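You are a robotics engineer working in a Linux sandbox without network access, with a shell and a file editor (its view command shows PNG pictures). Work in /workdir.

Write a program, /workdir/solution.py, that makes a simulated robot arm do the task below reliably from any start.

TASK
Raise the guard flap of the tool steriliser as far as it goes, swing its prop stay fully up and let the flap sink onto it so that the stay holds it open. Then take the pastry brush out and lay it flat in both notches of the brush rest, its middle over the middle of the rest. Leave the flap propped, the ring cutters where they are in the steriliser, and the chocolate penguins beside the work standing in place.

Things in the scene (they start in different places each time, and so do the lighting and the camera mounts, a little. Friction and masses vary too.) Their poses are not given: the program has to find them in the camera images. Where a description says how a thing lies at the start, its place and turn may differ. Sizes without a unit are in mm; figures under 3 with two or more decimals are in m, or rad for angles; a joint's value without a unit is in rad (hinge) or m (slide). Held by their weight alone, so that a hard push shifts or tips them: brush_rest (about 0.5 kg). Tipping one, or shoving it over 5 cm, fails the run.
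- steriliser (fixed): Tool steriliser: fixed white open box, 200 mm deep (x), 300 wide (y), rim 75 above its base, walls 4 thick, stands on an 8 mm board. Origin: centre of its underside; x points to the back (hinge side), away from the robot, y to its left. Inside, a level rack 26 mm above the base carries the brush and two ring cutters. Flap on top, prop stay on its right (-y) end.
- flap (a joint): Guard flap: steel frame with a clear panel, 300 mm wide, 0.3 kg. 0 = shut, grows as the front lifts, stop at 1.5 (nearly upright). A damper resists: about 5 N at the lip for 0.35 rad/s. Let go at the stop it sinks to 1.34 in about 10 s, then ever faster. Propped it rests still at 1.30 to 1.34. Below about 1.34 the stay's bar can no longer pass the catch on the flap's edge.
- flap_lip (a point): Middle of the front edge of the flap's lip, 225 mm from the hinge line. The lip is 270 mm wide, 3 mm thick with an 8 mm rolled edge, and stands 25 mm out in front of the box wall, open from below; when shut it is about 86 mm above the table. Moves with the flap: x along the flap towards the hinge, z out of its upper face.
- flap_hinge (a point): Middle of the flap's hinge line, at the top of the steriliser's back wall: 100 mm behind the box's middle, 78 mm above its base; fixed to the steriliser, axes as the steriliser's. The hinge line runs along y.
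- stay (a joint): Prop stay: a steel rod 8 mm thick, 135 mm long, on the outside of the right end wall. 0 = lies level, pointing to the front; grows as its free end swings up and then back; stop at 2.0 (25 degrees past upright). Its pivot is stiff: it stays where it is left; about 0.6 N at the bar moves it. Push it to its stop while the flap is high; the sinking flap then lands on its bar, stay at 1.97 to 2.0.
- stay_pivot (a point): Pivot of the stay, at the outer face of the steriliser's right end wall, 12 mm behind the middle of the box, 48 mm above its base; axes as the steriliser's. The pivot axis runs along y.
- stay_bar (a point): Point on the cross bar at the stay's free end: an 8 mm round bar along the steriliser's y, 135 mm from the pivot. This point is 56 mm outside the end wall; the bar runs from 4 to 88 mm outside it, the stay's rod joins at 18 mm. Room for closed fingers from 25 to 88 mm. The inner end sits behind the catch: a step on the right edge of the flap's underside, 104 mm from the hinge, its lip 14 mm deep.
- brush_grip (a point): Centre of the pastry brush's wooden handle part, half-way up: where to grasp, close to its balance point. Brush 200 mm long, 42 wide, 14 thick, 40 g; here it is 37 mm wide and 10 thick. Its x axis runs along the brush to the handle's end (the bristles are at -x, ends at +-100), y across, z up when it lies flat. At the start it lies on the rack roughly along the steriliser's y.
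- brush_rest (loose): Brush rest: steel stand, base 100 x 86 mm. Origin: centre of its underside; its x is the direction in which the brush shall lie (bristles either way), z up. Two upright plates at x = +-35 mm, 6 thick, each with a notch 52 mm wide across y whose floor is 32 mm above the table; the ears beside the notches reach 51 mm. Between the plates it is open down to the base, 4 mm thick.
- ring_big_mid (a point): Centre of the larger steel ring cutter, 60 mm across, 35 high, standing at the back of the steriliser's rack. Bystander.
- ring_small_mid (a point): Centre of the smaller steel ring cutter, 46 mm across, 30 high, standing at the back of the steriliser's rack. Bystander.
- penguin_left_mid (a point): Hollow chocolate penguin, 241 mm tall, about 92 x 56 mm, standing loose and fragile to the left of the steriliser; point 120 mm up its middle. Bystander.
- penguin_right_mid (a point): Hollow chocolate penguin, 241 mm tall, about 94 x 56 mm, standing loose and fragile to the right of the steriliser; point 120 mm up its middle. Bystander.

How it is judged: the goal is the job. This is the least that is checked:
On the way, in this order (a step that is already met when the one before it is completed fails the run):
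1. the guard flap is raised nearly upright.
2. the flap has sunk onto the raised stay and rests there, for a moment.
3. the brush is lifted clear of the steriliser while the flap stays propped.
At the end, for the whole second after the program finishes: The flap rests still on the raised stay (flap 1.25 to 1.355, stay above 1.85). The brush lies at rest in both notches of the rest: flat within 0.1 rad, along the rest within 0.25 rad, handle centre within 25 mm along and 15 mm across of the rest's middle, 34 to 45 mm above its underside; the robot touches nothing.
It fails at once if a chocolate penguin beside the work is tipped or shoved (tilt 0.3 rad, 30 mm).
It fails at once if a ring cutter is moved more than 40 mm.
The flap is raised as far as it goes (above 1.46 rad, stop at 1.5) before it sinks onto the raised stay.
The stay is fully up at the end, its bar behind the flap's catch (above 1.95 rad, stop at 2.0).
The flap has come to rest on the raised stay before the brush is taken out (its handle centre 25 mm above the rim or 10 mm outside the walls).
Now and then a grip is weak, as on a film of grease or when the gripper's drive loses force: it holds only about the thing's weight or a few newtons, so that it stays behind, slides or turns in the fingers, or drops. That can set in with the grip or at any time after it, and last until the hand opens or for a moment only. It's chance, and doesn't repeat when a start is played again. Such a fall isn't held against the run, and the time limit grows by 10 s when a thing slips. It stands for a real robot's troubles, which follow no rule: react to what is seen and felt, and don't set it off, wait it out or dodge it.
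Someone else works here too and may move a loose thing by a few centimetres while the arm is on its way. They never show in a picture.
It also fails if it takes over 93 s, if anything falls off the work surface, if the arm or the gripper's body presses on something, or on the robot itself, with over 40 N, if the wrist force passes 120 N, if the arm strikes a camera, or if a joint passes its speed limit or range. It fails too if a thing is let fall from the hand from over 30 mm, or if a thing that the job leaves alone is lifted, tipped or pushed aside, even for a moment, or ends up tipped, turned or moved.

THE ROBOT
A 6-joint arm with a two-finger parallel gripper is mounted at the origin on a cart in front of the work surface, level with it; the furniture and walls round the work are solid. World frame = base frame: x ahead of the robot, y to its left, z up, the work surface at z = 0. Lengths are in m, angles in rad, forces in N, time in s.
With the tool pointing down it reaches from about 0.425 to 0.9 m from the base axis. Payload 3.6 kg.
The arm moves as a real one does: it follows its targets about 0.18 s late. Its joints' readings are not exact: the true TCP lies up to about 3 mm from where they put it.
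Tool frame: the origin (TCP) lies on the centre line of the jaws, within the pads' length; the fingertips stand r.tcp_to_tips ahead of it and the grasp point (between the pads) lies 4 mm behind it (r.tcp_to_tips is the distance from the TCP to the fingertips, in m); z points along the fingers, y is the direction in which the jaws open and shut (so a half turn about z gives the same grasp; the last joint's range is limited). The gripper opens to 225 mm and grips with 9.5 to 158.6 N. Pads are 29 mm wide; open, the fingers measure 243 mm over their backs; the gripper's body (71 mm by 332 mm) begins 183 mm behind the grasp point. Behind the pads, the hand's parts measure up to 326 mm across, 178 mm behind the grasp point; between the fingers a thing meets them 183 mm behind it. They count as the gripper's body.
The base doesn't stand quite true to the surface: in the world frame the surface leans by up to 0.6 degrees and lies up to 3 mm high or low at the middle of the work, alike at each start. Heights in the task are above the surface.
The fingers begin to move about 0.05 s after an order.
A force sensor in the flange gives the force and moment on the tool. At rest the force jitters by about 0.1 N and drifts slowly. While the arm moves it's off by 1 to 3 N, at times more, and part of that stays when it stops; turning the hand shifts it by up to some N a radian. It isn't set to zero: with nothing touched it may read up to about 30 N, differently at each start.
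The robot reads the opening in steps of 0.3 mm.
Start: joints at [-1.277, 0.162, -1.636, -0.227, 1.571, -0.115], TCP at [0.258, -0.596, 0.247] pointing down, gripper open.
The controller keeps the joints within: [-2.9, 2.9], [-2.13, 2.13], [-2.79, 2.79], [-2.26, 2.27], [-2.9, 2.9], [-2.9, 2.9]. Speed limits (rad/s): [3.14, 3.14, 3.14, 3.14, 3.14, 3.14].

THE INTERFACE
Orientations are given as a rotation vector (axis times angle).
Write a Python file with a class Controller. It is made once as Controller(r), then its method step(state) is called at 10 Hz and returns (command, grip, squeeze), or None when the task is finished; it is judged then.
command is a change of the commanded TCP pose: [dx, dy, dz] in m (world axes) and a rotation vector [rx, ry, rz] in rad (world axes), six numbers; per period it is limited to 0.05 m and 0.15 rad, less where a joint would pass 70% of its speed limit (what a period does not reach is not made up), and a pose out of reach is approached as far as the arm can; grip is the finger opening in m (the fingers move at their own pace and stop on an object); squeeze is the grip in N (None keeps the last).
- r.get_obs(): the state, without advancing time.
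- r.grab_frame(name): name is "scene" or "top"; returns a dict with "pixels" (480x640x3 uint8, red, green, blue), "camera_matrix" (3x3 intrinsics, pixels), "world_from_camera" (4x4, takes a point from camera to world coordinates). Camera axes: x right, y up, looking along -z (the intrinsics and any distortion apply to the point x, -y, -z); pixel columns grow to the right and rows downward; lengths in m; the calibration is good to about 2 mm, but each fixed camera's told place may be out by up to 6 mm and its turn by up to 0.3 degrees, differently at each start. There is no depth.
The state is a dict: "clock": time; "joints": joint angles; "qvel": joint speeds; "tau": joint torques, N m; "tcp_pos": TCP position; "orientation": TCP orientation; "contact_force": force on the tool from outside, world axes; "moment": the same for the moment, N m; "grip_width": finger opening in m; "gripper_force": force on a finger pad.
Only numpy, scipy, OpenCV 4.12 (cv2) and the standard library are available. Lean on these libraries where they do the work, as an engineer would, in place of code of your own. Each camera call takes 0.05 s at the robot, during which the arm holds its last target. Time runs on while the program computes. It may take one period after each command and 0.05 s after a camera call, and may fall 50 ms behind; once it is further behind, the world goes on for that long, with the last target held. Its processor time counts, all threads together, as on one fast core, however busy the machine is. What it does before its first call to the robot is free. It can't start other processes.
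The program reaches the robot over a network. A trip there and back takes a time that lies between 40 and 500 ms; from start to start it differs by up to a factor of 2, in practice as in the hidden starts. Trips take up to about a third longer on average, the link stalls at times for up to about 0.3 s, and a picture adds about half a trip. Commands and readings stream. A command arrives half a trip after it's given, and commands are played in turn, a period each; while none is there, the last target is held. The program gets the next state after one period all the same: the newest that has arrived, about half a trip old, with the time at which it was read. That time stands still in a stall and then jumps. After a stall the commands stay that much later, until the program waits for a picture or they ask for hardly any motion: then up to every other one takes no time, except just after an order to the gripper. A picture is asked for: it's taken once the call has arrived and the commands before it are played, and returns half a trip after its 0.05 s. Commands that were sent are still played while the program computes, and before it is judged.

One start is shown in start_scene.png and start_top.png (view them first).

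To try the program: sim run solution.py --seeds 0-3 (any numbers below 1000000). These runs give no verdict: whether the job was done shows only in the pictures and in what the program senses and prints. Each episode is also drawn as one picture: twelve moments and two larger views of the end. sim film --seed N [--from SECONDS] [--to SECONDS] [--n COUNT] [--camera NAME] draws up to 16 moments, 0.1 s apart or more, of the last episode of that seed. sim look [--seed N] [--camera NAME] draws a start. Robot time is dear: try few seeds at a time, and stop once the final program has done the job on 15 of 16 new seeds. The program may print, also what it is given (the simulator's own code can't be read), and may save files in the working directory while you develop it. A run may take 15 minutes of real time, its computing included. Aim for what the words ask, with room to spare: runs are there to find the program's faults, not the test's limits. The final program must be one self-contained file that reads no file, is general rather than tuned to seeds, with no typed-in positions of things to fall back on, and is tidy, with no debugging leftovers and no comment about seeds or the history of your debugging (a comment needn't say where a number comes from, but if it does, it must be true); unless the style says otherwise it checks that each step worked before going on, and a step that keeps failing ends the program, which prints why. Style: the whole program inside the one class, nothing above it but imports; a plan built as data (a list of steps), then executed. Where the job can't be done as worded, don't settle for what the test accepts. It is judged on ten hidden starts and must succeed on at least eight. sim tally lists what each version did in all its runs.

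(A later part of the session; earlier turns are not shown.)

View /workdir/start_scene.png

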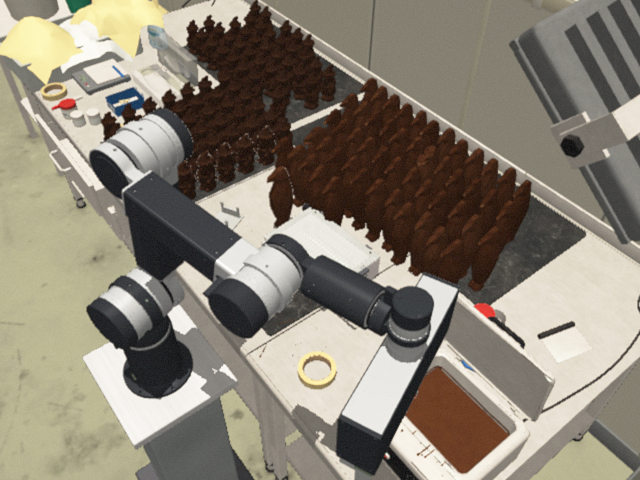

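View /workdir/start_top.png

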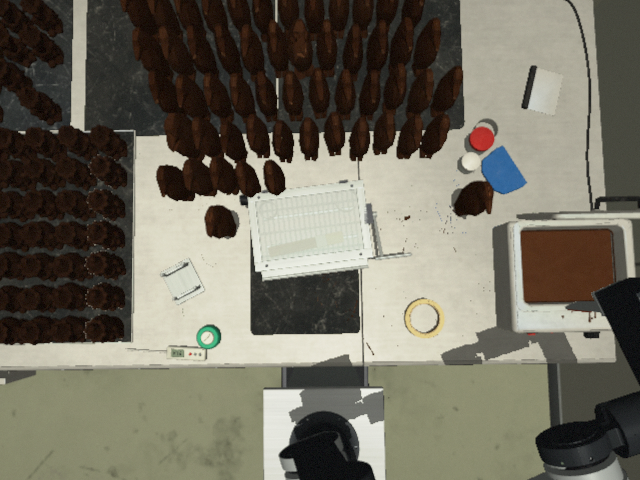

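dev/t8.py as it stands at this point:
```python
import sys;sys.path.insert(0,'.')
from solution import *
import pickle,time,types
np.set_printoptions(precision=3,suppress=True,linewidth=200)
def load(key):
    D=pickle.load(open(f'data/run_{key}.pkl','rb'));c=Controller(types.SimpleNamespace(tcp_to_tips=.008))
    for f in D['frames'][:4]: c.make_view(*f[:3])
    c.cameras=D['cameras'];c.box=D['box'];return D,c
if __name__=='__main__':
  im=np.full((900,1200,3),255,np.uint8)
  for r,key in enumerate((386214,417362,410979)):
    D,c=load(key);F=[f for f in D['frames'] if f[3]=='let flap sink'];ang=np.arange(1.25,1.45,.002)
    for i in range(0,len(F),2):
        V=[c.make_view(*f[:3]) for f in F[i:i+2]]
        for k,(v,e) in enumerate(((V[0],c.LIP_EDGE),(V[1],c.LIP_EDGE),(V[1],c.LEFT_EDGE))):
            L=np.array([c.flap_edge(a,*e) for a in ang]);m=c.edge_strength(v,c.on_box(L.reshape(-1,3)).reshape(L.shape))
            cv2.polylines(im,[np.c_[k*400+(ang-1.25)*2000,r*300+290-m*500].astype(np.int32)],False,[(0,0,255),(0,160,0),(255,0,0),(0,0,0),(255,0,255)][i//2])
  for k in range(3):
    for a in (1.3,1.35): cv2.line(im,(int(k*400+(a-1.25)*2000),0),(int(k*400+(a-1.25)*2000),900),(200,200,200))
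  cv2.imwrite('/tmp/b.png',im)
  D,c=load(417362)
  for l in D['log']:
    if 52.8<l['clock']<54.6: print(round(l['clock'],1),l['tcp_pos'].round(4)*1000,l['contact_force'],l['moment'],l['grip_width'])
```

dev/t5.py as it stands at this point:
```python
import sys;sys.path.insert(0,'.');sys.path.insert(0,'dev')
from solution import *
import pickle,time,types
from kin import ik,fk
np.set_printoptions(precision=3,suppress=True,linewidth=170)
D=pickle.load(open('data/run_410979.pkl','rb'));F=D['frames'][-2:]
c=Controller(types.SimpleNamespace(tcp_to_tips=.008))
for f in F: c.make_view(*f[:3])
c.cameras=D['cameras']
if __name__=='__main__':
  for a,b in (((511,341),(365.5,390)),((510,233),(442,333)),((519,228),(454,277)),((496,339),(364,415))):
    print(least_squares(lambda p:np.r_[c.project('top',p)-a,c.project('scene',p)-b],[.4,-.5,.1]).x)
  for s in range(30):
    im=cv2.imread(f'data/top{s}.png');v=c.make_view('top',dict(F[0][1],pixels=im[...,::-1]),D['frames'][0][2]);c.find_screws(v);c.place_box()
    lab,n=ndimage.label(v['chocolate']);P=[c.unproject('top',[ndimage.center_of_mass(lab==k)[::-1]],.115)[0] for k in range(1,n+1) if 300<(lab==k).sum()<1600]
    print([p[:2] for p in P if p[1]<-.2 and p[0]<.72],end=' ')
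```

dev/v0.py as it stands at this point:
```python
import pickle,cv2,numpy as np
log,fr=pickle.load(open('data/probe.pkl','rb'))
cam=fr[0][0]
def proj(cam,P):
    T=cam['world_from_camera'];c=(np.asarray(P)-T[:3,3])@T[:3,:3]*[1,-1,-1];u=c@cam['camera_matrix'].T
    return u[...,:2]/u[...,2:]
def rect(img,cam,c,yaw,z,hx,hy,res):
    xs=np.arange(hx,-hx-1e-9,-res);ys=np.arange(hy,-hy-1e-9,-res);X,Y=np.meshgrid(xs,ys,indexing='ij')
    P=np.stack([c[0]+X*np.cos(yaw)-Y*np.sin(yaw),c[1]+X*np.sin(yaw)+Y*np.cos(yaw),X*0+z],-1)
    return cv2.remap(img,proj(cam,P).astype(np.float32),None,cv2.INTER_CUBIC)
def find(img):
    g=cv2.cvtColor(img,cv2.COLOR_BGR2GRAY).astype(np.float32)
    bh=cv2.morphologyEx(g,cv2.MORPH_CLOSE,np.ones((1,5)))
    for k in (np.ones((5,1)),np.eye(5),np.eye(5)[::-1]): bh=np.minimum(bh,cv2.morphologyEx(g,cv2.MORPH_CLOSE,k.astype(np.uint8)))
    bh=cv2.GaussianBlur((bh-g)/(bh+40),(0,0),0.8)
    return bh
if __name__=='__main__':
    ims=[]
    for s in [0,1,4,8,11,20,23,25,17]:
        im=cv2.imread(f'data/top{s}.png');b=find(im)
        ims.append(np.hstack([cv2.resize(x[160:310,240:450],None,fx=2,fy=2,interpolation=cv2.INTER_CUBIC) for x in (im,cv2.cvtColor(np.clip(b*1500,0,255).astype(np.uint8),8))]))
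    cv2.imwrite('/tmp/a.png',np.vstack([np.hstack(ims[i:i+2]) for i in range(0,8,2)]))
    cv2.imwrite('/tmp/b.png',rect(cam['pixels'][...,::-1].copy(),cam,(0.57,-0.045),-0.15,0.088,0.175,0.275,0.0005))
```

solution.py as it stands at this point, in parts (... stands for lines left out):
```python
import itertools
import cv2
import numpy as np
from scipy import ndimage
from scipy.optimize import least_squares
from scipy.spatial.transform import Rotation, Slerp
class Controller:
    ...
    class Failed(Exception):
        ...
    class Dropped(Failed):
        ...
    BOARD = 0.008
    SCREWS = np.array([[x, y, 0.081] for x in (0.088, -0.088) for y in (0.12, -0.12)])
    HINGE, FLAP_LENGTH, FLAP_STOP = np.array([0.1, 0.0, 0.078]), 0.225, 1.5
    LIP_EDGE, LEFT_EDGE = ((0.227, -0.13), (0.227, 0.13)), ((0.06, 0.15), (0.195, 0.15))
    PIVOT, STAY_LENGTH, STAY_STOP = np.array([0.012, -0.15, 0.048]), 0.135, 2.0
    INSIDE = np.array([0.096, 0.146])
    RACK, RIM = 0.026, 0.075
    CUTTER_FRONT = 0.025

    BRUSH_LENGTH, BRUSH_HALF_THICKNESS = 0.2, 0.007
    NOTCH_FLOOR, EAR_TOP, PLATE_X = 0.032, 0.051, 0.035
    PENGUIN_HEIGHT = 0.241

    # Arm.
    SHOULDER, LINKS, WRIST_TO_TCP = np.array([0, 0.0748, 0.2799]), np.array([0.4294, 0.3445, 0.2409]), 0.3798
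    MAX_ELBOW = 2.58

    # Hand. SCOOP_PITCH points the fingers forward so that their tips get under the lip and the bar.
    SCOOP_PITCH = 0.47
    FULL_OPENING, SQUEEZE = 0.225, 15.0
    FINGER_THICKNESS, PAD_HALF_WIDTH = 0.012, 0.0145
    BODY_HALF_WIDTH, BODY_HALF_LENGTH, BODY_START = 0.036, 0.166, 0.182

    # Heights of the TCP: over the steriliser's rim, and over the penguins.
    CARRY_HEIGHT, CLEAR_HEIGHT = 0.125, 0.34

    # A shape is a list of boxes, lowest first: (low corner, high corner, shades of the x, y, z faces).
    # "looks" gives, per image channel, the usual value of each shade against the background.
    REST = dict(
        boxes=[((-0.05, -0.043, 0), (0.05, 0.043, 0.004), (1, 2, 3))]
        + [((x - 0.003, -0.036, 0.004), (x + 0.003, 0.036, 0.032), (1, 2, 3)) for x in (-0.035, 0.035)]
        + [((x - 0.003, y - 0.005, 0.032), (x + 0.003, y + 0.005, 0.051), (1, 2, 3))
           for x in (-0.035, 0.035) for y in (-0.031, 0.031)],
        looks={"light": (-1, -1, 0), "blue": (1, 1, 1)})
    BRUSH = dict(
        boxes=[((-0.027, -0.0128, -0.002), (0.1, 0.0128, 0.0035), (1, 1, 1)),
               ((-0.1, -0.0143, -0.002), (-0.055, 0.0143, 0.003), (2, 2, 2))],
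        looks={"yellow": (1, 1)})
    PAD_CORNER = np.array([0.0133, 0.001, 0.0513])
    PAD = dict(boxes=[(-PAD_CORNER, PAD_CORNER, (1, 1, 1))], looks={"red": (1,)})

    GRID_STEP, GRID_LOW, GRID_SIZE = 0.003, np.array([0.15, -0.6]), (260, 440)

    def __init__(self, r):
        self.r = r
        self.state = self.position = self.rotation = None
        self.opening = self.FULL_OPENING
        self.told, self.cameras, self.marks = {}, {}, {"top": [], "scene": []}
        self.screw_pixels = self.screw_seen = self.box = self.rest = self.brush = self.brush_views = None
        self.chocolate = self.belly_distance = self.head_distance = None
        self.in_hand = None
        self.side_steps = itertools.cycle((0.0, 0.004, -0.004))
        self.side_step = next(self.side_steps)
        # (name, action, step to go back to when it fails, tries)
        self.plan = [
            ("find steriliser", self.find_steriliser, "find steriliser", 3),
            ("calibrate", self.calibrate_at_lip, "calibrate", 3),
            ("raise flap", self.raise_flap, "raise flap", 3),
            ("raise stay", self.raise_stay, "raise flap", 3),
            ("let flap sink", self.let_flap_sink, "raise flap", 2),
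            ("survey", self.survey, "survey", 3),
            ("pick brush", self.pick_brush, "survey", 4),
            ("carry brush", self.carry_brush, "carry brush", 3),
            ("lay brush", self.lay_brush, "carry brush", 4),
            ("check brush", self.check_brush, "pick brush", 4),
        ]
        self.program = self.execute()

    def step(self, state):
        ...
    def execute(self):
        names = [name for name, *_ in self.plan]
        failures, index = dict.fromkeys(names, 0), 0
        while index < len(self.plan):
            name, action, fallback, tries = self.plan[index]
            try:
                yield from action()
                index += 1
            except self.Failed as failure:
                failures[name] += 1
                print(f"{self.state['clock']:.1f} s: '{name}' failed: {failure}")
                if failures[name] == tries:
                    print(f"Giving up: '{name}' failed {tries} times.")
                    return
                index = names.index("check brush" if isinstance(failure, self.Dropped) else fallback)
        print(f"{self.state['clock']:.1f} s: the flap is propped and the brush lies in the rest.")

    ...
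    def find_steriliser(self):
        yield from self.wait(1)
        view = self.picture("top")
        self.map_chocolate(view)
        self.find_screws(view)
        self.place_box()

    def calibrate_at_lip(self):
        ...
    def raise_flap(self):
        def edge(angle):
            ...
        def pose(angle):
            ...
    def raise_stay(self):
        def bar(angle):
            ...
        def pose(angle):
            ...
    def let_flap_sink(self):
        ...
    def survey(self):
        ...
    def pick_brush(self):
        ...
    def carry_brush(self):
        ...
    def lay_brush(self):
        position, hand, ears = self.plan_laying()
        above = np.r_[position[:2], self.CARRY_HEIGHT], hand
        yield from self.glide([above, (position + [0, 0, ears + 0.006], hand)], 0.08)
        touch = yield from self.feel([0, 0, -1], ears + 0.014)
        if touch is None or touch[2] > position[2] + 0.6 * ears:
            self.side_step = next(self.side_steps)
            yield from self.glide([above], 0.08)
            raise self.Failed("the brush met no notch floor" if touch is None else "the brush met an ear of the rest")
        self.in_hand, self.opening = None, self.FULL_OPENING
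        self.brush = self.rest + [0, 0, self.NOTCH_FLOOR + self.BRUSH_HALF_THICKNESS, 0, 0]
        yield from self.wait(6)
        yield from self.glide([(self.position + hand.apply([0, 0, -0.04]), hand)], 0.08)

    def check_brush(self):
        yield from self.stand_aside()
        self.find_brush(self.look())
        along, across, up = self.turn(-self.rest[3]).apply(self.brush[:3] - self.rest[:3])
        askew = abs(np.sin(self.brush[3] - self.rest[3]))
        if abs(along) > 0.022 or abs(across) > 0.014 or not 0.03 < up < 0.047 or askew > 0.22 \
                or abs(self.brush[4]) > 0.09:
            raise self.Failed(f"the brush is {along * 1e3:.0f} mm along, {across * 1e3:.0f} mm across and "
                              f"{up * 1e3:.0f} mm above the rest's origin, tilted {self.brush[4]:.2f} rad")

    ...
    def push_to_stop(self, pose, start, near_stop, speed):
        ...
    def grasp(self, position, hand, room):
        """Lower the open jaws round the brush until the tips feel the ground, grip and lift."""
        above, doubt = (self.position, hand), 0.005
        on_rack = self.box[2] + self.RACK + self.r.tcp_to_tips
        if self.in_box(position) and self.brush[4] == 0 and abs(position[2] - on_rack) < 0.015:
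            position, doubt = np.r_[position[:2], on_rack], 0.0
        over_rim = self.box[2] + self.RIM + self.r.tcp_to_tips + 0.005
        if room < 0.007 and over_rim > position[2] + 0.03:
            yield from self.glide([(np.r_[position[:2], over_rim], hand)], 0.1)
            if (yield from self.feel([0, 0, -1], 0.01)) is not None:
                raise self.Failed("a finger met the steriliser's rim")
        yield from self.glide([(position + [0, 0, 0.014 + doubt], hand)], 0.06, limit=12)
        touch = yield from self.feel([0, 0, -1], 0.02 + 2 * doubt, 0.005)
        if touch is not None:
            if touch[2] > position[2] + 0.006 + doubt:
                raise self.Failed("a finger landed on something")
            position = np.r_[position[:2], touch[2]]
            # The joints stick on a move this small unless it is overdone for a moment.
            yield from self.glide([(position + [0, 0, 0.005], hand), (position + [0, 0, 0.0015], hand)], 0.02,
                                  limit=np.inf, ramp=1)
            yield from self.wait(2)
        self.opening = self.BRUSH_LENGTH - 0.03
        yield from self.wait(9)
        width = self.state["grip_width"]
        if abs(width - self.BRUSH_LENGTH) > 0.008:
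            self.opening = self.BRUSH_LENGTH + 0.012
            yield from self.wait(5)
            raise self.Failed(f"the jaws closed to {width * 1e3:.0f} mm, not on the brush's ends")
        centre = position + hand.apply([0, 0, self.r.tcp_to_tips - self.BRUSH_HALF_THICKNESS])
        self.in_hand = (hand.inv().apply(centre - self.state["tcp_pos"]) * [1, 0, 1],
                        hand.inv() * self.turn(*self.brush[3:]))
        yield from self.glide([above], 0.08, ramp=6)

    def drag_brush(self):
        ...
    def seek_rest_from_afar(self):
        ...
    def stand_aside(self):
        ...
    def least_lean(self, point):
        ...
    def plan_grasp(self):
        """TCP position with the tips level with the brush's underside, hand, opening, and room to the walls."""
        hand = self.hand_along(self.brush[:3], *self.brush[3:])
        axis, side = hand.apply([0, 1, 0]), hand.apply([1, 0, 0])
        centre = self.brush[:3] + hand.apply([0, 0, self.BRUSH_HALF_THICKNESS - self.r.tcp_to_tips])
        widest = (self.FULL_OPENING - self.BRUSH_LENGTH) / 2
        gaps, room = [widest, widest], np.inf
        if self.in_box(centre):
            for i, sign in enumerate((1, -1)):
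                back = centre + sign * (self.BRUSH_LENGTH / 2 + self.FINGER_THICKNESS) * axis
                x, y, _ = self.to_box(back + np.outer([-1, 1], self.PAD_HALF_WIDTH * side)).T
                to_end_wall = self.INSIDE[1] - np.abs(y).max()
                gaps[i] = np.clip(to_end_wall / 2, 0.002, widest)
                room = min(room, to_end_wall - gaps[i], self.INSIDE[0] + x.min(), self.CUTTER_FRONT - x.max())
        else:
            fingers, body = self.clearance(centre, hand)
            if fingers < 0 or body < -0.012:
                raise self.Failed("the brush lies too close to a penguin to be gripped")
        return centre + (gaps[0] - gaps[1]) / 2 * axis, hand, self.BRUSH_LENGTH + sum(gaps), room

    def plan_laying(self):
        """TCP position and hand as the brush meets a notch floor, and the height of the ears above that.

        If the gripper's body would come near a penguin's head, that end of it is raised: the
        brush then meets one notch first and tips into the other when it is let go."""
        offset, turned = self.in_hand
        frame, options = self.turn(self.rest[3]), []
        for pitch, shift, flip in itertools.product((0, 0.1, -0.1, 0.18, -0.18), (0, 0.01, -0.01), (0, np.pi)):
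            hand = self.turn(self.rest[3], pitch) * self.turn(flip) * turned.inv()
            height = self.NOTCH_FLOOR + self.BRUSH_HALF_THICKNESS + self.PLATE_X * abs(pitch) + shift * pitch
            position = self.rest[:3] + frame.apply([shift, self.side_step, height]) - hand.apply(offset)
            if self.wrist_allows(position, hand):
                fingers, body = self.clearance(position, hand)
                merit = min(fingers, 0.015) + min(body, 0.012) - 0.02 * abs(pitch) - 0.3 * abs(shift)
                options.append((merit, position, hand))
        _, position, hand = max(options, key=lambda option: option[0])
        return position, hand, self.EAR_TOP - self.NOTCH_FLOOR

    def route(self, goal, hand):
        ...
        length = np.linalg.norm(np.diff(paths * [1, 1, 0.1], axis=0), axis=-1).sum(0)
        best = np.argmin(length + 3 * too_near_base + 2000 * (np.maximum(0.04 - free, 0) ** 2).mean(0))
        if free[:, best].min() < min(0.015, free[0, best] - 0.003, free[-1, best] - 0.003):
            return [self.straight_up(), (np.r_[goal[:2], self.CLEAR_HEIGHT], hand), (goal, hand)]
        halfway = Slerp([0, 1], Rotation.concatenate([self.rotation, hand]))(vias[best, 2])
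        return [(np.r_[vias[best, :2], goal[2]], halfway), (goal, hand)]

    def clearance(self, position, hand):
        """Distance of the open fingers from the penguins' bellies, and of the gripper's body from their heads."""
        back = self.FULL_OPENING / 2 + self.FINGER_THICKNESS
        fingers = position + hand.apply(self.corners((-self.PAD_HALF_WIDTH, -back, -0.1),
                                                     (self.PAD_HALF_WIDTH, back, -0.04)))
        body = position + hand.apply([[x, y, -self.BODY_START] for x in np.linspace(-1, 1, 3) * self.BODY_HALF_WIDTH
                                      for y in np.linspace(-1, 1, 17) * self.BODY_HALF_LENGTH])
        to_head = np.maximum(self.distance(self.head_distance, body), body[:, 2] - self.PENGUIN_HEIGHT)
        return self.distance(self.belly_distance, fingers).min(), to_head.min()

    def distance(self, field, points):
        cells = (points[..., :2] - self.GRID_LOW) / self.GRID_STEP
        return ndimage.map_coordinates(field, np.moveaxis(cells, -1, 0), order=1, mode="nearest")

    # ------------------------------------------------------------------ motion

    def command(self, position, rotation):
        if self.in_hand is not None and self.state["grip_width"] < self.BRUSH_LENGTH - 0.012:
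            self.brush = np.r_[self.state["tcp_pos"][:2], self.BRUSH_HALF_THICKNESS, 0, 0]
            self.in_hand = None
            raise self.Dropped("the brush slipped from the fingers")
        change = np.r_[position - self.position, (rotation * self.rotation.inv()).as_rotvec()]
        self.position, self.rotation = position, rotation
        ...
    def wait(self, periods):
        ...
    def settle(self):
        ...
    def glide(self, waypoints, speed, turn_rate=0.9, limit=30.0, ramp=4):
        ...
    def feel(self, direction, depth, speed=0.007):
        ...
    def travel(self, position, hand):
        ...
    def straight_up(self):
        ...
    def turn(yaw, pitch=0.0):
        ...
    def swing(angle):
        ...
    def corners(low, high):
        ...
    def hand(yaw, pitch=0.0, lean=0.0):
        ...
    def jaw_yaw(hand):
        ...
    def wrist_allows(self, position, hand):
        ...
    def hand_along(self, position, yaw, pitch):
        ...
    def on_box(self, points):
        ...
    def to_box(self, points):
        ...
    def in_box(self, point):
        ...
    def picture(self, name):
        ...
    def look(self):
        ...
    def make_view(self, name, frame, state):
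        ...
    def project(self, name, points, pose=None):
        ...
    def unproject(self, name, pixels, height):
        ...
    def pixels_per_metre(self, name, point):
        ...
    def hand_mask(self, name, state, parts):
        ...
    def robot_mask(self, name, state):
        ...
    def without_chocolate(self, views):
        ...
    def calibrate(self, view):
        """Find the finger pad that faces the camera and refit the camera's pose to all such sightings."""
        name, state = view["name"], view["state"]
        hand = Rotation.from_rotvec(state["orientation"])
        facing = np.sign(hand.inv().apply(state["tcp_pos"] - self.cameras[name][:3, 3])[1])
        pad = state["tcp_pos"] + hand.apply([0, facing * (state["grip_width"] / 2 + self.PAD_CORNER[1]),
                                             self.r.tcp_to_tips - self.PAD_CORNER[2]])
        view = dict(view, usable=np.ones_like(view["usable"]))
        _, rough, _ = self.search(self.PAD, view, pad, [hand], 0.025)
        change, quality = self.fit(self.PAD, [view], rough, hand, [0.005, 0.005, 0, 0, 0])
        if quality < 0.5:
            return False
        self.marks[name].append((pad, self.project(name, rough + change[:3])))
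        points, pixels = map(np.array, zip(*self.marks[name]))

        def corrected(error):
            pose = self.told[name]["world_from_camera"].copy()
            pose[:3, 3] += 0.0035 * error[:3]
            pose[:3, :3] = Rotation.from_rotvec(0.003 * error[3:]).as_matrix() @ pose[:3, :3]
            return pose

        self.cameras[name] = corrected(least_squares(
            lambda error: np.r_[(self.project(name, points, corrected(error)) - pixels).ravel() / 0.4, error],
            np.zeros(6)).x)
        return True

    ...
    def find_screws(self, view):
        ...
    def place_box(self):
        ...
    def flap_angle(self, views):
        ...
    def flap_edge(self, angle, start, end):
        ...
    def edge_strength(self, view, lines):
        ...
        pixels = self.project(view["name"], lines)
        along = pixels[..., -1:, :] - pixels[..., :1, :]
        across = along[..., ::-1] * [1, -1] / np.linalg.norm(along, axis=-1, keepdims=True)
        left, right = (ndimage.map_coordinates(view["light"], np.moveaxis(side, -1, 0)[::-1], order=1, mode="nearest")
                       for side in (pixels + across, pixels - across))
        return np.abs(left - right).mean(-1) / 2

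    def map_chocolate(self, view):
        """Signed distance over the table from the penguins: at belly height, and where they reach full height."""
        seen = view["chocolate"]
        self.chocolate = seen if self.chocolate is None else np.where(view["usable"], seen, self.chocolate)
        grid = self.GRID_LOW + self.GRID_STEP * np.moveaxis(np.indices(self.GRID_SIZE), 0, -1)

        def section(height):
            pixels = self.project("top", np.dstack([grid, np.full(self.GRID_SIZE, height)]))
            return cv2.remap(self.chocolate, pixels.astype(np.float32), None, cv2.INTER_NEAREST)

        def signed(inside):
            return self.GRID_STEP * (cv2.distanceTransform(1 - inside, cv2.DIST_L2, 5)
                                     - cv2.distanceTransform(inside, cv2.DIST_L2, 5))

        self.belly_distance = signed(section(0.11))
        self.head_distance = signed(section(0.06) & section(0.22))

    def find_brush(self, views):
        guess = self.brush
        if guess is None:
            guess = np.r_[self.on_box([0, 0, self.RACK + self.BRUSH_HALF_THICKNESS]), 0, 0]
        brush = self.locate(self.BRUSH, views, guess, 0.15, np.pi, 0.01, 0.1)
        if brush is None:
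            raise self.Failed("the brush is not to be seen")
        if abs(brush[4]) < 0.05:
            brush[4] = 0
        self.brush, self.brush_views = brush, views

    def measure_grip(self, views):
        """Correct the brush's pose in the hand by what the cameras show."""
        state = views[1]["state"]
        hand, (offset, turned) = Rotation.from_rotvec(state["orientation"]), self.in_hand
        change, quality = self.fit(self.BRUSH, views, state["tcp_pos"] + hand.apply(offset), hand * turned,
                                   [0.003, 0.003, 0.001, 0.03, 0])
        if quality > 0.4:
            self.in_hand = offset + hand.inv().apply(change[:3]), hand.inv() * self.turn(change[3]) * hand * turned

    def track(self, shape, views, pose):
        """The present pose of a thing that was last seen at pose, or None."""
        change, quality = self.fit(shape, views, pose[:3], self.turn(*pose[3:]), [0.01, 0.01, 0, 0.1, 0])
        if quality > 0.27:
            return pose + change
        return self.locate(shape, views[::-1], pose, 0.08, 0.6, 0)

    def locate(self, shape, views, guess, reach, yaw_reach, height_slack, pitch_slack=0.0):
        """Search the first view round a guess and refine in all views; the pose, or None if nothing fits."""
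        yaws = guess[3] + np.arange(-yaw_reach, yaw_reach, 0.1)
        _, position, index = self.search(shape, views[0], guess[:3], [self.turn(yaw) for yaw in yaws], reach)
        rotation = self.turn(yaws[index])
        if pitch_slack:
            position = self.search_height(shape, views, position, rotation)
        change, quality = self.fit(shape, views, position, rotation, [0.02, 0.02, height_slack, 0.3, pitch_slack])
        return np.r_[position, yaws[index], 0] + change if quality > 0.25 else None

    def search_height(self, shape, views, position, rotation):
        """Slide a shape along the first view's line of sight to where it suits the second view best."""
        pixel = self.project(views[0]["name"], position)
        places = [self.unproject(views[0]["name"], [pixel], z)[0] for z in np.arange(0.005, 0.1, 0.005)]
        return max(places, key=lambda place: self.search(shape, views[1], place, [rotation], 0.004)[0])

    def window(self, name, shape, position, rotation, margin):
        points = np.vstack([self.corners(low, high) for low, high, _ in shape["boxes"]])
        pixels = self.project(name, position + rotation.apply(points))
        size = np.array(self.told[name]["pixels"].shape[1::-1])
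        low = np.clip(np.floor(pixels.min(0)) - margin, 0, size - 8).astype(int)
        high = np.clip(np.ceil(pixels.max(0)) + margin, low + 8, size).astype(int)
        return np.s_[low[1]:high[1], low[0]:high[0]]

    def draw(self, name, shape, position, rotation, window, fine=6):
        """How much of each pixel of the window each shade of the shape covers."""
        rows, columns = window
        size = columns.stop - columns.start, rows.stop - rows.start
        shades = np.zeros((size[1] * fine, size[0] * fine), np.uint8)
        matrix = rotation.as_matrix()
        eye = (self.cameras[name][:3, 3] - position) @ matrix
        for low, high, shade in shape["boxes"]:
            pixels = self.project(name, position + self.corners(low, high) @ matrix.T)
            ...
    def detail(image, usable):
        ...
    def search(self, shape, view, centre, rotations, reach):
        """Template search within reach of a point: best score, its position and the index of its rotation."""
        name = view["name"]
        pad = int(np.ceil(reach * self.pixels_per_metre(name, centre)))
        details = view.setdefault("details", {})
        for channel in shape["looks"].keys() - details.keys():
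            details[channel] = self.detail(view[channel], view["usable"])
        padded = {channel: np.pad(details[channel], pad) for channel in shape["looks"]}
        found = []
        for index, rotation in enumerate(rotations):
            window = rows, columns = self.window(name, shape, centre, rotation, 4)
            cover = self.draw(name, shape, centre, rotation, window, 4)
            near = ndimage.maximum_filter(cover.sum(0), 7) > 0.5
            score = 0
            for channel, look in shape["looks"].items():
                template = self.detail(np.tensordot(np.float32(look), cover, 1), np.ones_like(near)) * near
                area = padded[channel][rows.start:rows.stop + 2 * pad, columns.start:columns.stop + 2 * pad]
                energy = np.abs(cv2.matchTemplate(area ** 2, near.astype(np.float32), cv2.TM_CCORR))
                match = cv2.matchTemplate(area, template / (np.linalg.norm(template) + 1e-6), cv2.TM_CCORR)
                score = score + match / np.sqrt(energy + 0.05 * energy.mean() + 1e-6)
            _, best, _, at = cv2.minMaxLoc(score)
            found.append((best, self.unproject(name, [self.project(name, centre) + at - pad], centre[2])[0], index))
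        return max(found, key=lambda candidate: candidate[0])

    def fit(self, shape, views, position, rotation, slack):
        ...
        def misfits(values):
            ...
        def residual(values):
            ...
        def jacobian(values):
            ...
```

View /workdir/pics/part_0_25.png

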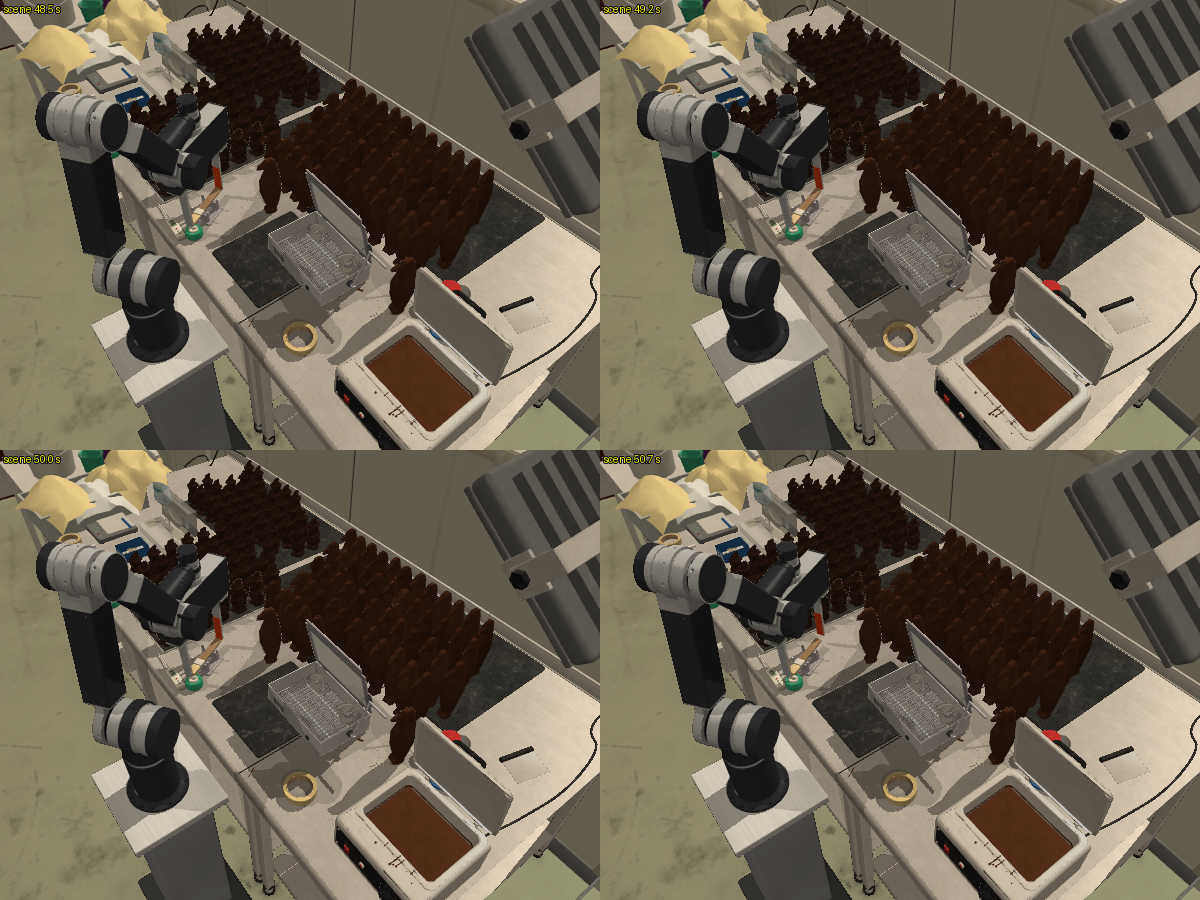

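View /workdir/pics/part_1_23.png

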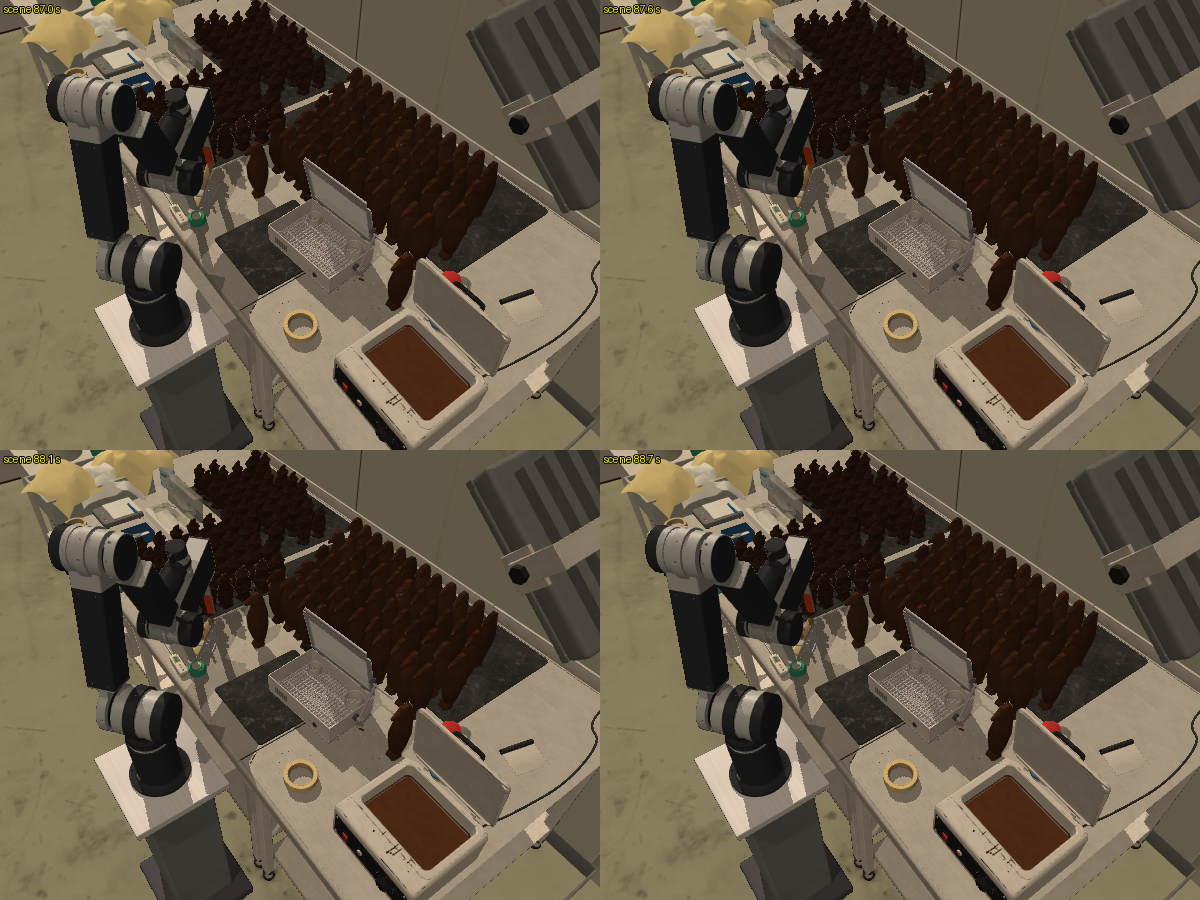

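```bash
cd /workdir; python3 - <<'E'
s=open('solution.py').read()
def rep(a,b):
    global s
    assert s.count(a)==1,(s.count(a),a)
    s=s.replace(a,b)
def between(a,b,new):
    global s
    i=s.index(a);j=s.index(b,i);s=s[:i]+new+s[j:]
rep("    PENGUIN_HEIGHT = 0.241\n","    PENGUIN_HEIGHT, CLUTTER_HEIGHT = 0.241, 0.038\n")
rep("FULL_OPENING, SQUEEZE = 0.225, 15.0","FULL_OPENING, RELEASE_OPENING, SQUEEZE = 0.225, 0.212, 15.0")
rep('''against the background.
''','''against the background;
    # "least_fit" is the share of the pictures' detail that a true sighting explains at least.
''')
rep('''"blue": (1, 1, 1)})''','''"blue": (1, 1, 1)}, least_fit=0.24)''')
rep('''(2, 2, 2))],
        looks={"yellow": (1, 1)})''','''(1, 1, 1))],
        looks={"yellow": (1,)}, least_fit=0.35)''')
rep('''looks={"red": (1,)})''','''looks={"red": (1,)}, least_fit=0.5)''')
rep("if quality < 0.5:",'if quality < self.PAD["least_fit"]:')
rep("if quality > 0.4:",'if quality > self.BRUSH["least_fit"]:')
rep("self.belly_distance = self.head_distance = None","self.belly_distance = self.head_distance = self.clutter_distance = None")
rep('''                index = names.index("check brush" if isinstance(failure, self.Dropped) else fallback)
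''','''                if isinstance(failure, self.Dropped):
                    fallback = "check brush"
                elif self.in_hand is not None:
                    fallback = "carry brush"
                index = names.index(fallback)
''')
rep('''        self.map_chocolate(view)
        self.find_screws(view)''','''        self.map_chocolate(view)
        self.map_clutter(view)
        self.find_screws(view)''')
rep("self.in_hand, self.opening = None, self.FULL_OPENING","self.in_hand, self.opening = None, self.RELEASE_OPENING")
rep("hand.apply([0, 0, -0.04]), hand)], 0.08)","hand.apply([0, 0, -0.04]), hand)], 0.06, limit=np.inf, ramp=6)")
rep("self.opening = self.BRUSH_LENGTH + 0.012","self.opening = self.RELEASE_OPENING")
rep("yield from self.glide([above], 0.08, ramp=6)","yield from self.glide([above], 0.08, limit=60, ramp=6)")
rep('''            yield from self.glide([above], 0.08)
            raise''','''            yield from self.glide([above], 0.08, limit=60)
            raise''')
rep(''' \\
                or abs(self.brush[4]) > 0.09:''',''' or self.brush[4] != 0:''')
rep('''        if abs(brush[4]) < 0.05:
''','''        if abs(brush[4]) < 0.1:
''')
rep('''            fingers, body = self.clearance(centre, hand)
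            if fingers < 0 or body < -0.012:''','''            fingers, body, _ = self.clearance(centre, hand)
            if fingers < 0 or body < -0.012:''')
rep('''        If the gripper's body would come near a penguin's head, that end of it is raised: the
        brush then meets one notch first and tips into the other when it is let go."""''','''        Where an end of the hand would come near something, the brush is shifted along the rest or
        that end is raised: the brush then meets one notch first and settles into the other."""''')
rep("(0, 0.01, -0.01), (0, np.pi)):","(0, 0.008, -0.008, 0.015, -0.015),\n                                                    (0, np.pi)):")
rep('''                fingers, body = self.clearance(position, hand)
                merit = min(fingers, 0.015) + min(body, 0.012) - 0.02 * abs(pitch) - 0.3 * abs(shift)
''','''                room = np.minimum(self.clearance(position, hand), [0.015, 0.012, 0.008])
                merit = room @ [2, 1, 5] - 0.02 * abs(pitch) - 0.3 * abs(shift)
''')
between("    def clearance(self","    # ------------------------------------------------------------------ motion",'''    def clearance(self, position, hand):
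        """Room between fingers and penguins' bellies, gripper body and penguins' heads, and tips and clutter."""
        back = self.RELEASE_OPENING / 2 + self.FINGER_THICKNESS
        fingers = position + hand.apply(self.corners((-self.PAD_HALF_WIDTH, -back, -0.1),
                                                     (self.PAD_HALF_WIDTH, back, -0.04)))
        body = position + hand.apply([[x, y, -self.BODY_START] for x in np.linspace(-1, 1, 3) * self.BODY_HALF_WIDTH
                                      for y in np.linspace(-1, 1, 17) * self.BODY_HALF_LENGTH])
        tips = position + hand.apply([[x, y, self.r.tcp_to_tips] for x in np.linspace(-1, 1, 3) * self.PAD_HALF_WIDTH
                                      for y in (-back, -self.BRUSH_LENGTH / 2, self.BRUSH_LENGTH / 2, back)])
        to_head = np.maximum(self.distance(self.head_distance, body), body[:, 2] - self.PENGUIN_HEIGHT)
        to_clutter = np.maximum(self.distance(self.clutter_distance, tips), tips[:, 2] - self.CLUTTER_HEIGHT)
        return self.distance(self.belly_distance, fingers).min(), to_head.min(), to_clutter.min()

    def distance(self, field, points):
        cells = (points[..., :2] - self.GRID_LOW) / self.GRID_STEP
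        return ndimage.map_coordinates(field, np.moveaxis(cells, -1, 0), order=1, mode="nearest")

''')
between("    def map_chocolate(self","    def find_brush",'''    def map_chocolate(self, view):
        """Distance over the table from the penguins: at belly height, and where they may reach full height."""
        seen = view["chocolate"]
        self.chocolate = seen if self.chocolate is None else np.where(view["usable"], seen, self.chocolate)
        self.belly_distance = self.distance_field(self.chocolate, [0.11])
        self.head_distance = self.distance_field(self.chocolate, [0.06, 0.22])

    def map_clutter(self, view):
        """Distance over the table from the small, strongly coloured things that lie about on it."""
        tint = cv2.blur(view["red"] / (view["grey"] + 20), (3, 3))
        coloured = (np.abs(tint - np.median(tint)) > 0.2) & (cv2.dilate(view["chocolate"], np.ones((9, 9))) == 0)
        clutter = ndimage.binary_fill_holes(ndimage.binary_opening(coloured))
        self.clutter_distance = self.distance_field(clutter.astype(np.uint8), [self.CLUTTER_HEIGHT / 2])

    def distance_field(self, mask, heights):
        """Signed distance from the places that a mask of the top view covers at all of the given heights."""
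        grid = self.GRID_LOW + self.GRID_STEP * np.moveaxis(np.indices(self.GRID_SIZE), 0, -1)
        inside = np.ones(self.GRID_SIZE, np.uint8)
        for height in heights:
            pixels = self.project("top", np.dstack([grid, np.full(self.GRID_SIZE, height)]))
            inside &= cv2.remap(mask, pixels.astype(np.float32), None, cv2.INTER_NEAREST)
        return self.GRID_STEP * (cv2.distanceTransform(1 - inside, cv2.DIST_L2, 5)
                                 - cv2.distanceTransform(inside, cv2.DIST_L2, 5))

''')
between("    def track(self","    def window(self",'''    def track(self, shape, views, pose):
        """The present pose of a thing that was last seen at pose, or None."""
        starts = [pose] + [start for view in views for start in self.candidates(shape, view, pose, 0.07, 0.5)
                           if np.linalg.norm(start[:2] - pose[:2]) > 0.006 or abs(start[3] - pose[3]) > 0.08]
        return self.best_fit(shape, views, starts, [0.01, 0.01, 0, 0.1, 0])

    def locate(self, shape, views, guess, reach, yaw_reach, height_slack, pitch_slack=0.0):
        """Search the top view round a guess and refine in both views; the pose, or None if nothing fits."""
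        starts = self.candidates(shape, views[0], np.r_[guess[:4], 0], reach, yaw_reach)
        if pitch_slack:
            starts = [self.search_height(shape, views, start) for start in starts]
        return self.best_fit(shape, views, starts, [0.02, 0.02, height_slack, 0.3, pitch_slack])

    def candidates(self, shape, view, guess, reach, yaw_reach):
        """The best matching pose near a guess, and its best rival that points a different way."""
        yaws = guess[3] + np.arange(-yaw_reach, yaw_reach, 0.05)
        scores, positions = self.search(shape, view, guess[:3], [self.turn(yaw, guess[4]) for yaw in yaws], reach)
        best = np.argmax(scores)
        rivals = np.where(np.cos(yaws - yaws[best]) < 0.5, scores, 0)
        chosen = [best, np.argmax(rivals)] if rivals.max() > 0.7 * scores[best] else [best]
        return [np.r_[positions[i], yaws[i], guess[4]] for i in chosen]

    def best_fit(self, shape, views, starts, slack):
        fits = [(start, *self.fit(shape, views, start[:3], self.turn(*start[3:]), slack)) for start in starts]
        start, change, quality = max(fits, key=lambda fit: fit[2])
        return start + change if quality > shape["least_fit"] else None

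    def search_height(self, shape, views, pose):
        """Slide a pose along the top camera's line of sight to where it suits the other view best."""
        pixel = self.project("top", pose[:3])
        places = [self.unproject("top", [pixel], z)[0] for z in np.arange(0.0, 0.1, 0.004)]
        scores = [self.search(shape, views[1], place, [self.turn(pose[3])], 0.002)[0][0] for place in places]
        return np.r_[places[np.argmax(ndimage.gaussian_filter1d(scores, 1))], pose[3:]]

''')
rep('''"""Template search within reach of a point: best score, its position and the index of its rotation."""''','''"""Template search within reach of a point: for each rotation, the best score and its position."""''')
rep('''        found = []
        for index, rotation in enumerate(rotations):''','''        scores, pixels = [], []
        for rotation in rotations:''')
rep('''            found.append((best, self.unproject(name, [self.project(name, centre) + at - pad], centre[2])[0], index))
        return max(found, key=lambda candidate: candidate[0])
''','''            scores.append(best)
            pixels.append(self.project(name, centre) + at - pad)
        return np.array(scores), self.unproject(name, pixels, centre[2])
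''')
rep("_, rough, _ = self.search(self.PAD, view, pad, [hand], 0.025)","rough = self.search(self.PAD, view, pad, [hand], 0.025)[1][0]")
open('solution.py','w').write(s)
E
cat > dev/t11.py <<'E'
import sys,glob;sys.path.insert(0,'dev')
from t8 import *
cv2.setNumThreads(1)
for fn in sorted(glob.glob('data/run_*')):
    D,c=load(fn[9:-4]);of=c.fit;qs=[]
    def fit(*a):
        r=of(*a);qs.append(round(r[1],2));return r
    c.fit=fit
    def V(tag,k=0): return [c.make_view(*f[:3]) for f in D['frames'] if f[3]==tag][k:k+2]
    t=time.time();c.find_brush(V('survey'));print(fn,'brush',c.to_box(c.brush[:3]),c.brush[3:],qs,round(time.time()-t,1));b=c.brush
    for d in ([0,0,0,0,0],[0,.015,0,0,0],[.02,-.03,0,.2,0]):
        qs.clear();t=time.time();r=c.track(c.BRUSH,V('pick brush'),b+d);print('   track',r if r is None else (r-b)[[0,1,3]],qs,round(time.time()-t,1))
    qs.clear();c.brush=D['rest']+[0,0,.039,0,0];c.find_brush(V('check brush'));print('   final',c.brush-D['rest'],qs)
D,c=load(410979);ims=[]
for s in range(30):
    im=cv2.imread(f'data/top{s}.png');v=c.make_view('top',dict(D['frames'][0][1],pixels=im[...,::-1]),D['frames'][0][2]);c.chocolate=None;c.map_chocolate(v);c.map_clutter(v)
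    g=c.unproject('top',np.argwhere(np.ones((480,640)))[:,::-1],.019);m=c.distance(c.clutter_distance,g).reshape(480,640)<0
    im[m,2]=255;im[v['chocolate']>0,0]=200;ims.append(im[150:380,100:380])
cv2.imwrite('/tmp/b.png',np.vstack([np.hstack(ims[i:i+6]) for i in range(0,30,6)]))
E
OMP_NUM_THREADS=1 python3 dev/t11.py
```

View /tmp/b.png

```text
data/run_384936.pkl brush [-0.039  0.021  0.027] [1.84 0.  ] [0.85, 0.58] 1.3
   track [-0.     0.001 -0.001] [0.82, 0.0] 0.6
   track [-0.     0.    -0.001] [0.6, 0.05, 0.82] 0.6
   track [-0.001  0.002  0.   ] [0.12, 0.0, 0.81] 0.4
   final [0.001 0.001 0.039 0.003 0.   ] [0.86, 0.56]
data/run_386214.pkl brush [-0.037 -0.005  0.029] [1.679 0.   ] [0.8, 0.52] 1.0
   track [-0.    -0.     0.006] [0.5, 0.01] 0.5
   track [-0.    -0.     0.007] [0.23, 0.01, 0.5] 0.8
   track [-0.    -0.     0.004] [0.04, 0.04, 0.51] 0.9
   final [-0.005 -0.007  0.037 -0.001  0.   ] [0.79, 0.58]
data/run_387120.pkl brush [-0.04   0.002  0.028] [1.807 0.   ] [0.86, 0.56] 1.0
   track [-0.001  0.001  0.001] [0.83, 0.11] 0.8
   track [-0.001  0.001  0.002] [0.55, 0.1, 0.83] 1.0
   track [-0.001  0.001  0.001] [0.09, 0.06, 0.83] 0.6
   final [0.001 0.001 0.038 0.002 0.   ] [0.86, 0.55]
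data/run_410979.pkl brush [-0.038  0.021  0.026] [1.57 0.  ] [0.86, 0.55] 1.0
   track [-0.002  0.     0.002] [0.75, 0.01] 0.4
   track [-0.002 -0.    -0.   ] [0.59, 0.01, 0.74] 0.5
   track [-0.002  0.     0.002] [0.01, 0.02, 0.75] 0.5
   final [0.001 0.002 0.04  0.007 0.   ] [0.79, 0.55]
data/run_417362.pkl brush [-0.042 -0.021  0.025] [1.796 0.   ] [0.82, 0.52] 1.0
   track [ 0.     0.001 -0.001] [0.8, 0.0] 0.4
   track [-0.     0.     0.001] [0.67, 0.03, 0.8] 0.5
   track [-0.     0.002 -0.001] [0.1, 0.03, 0.81] 0.5
   final [ 0.     0.004  0.037 -0.006  0.   ] [0.82, 0.51]
```

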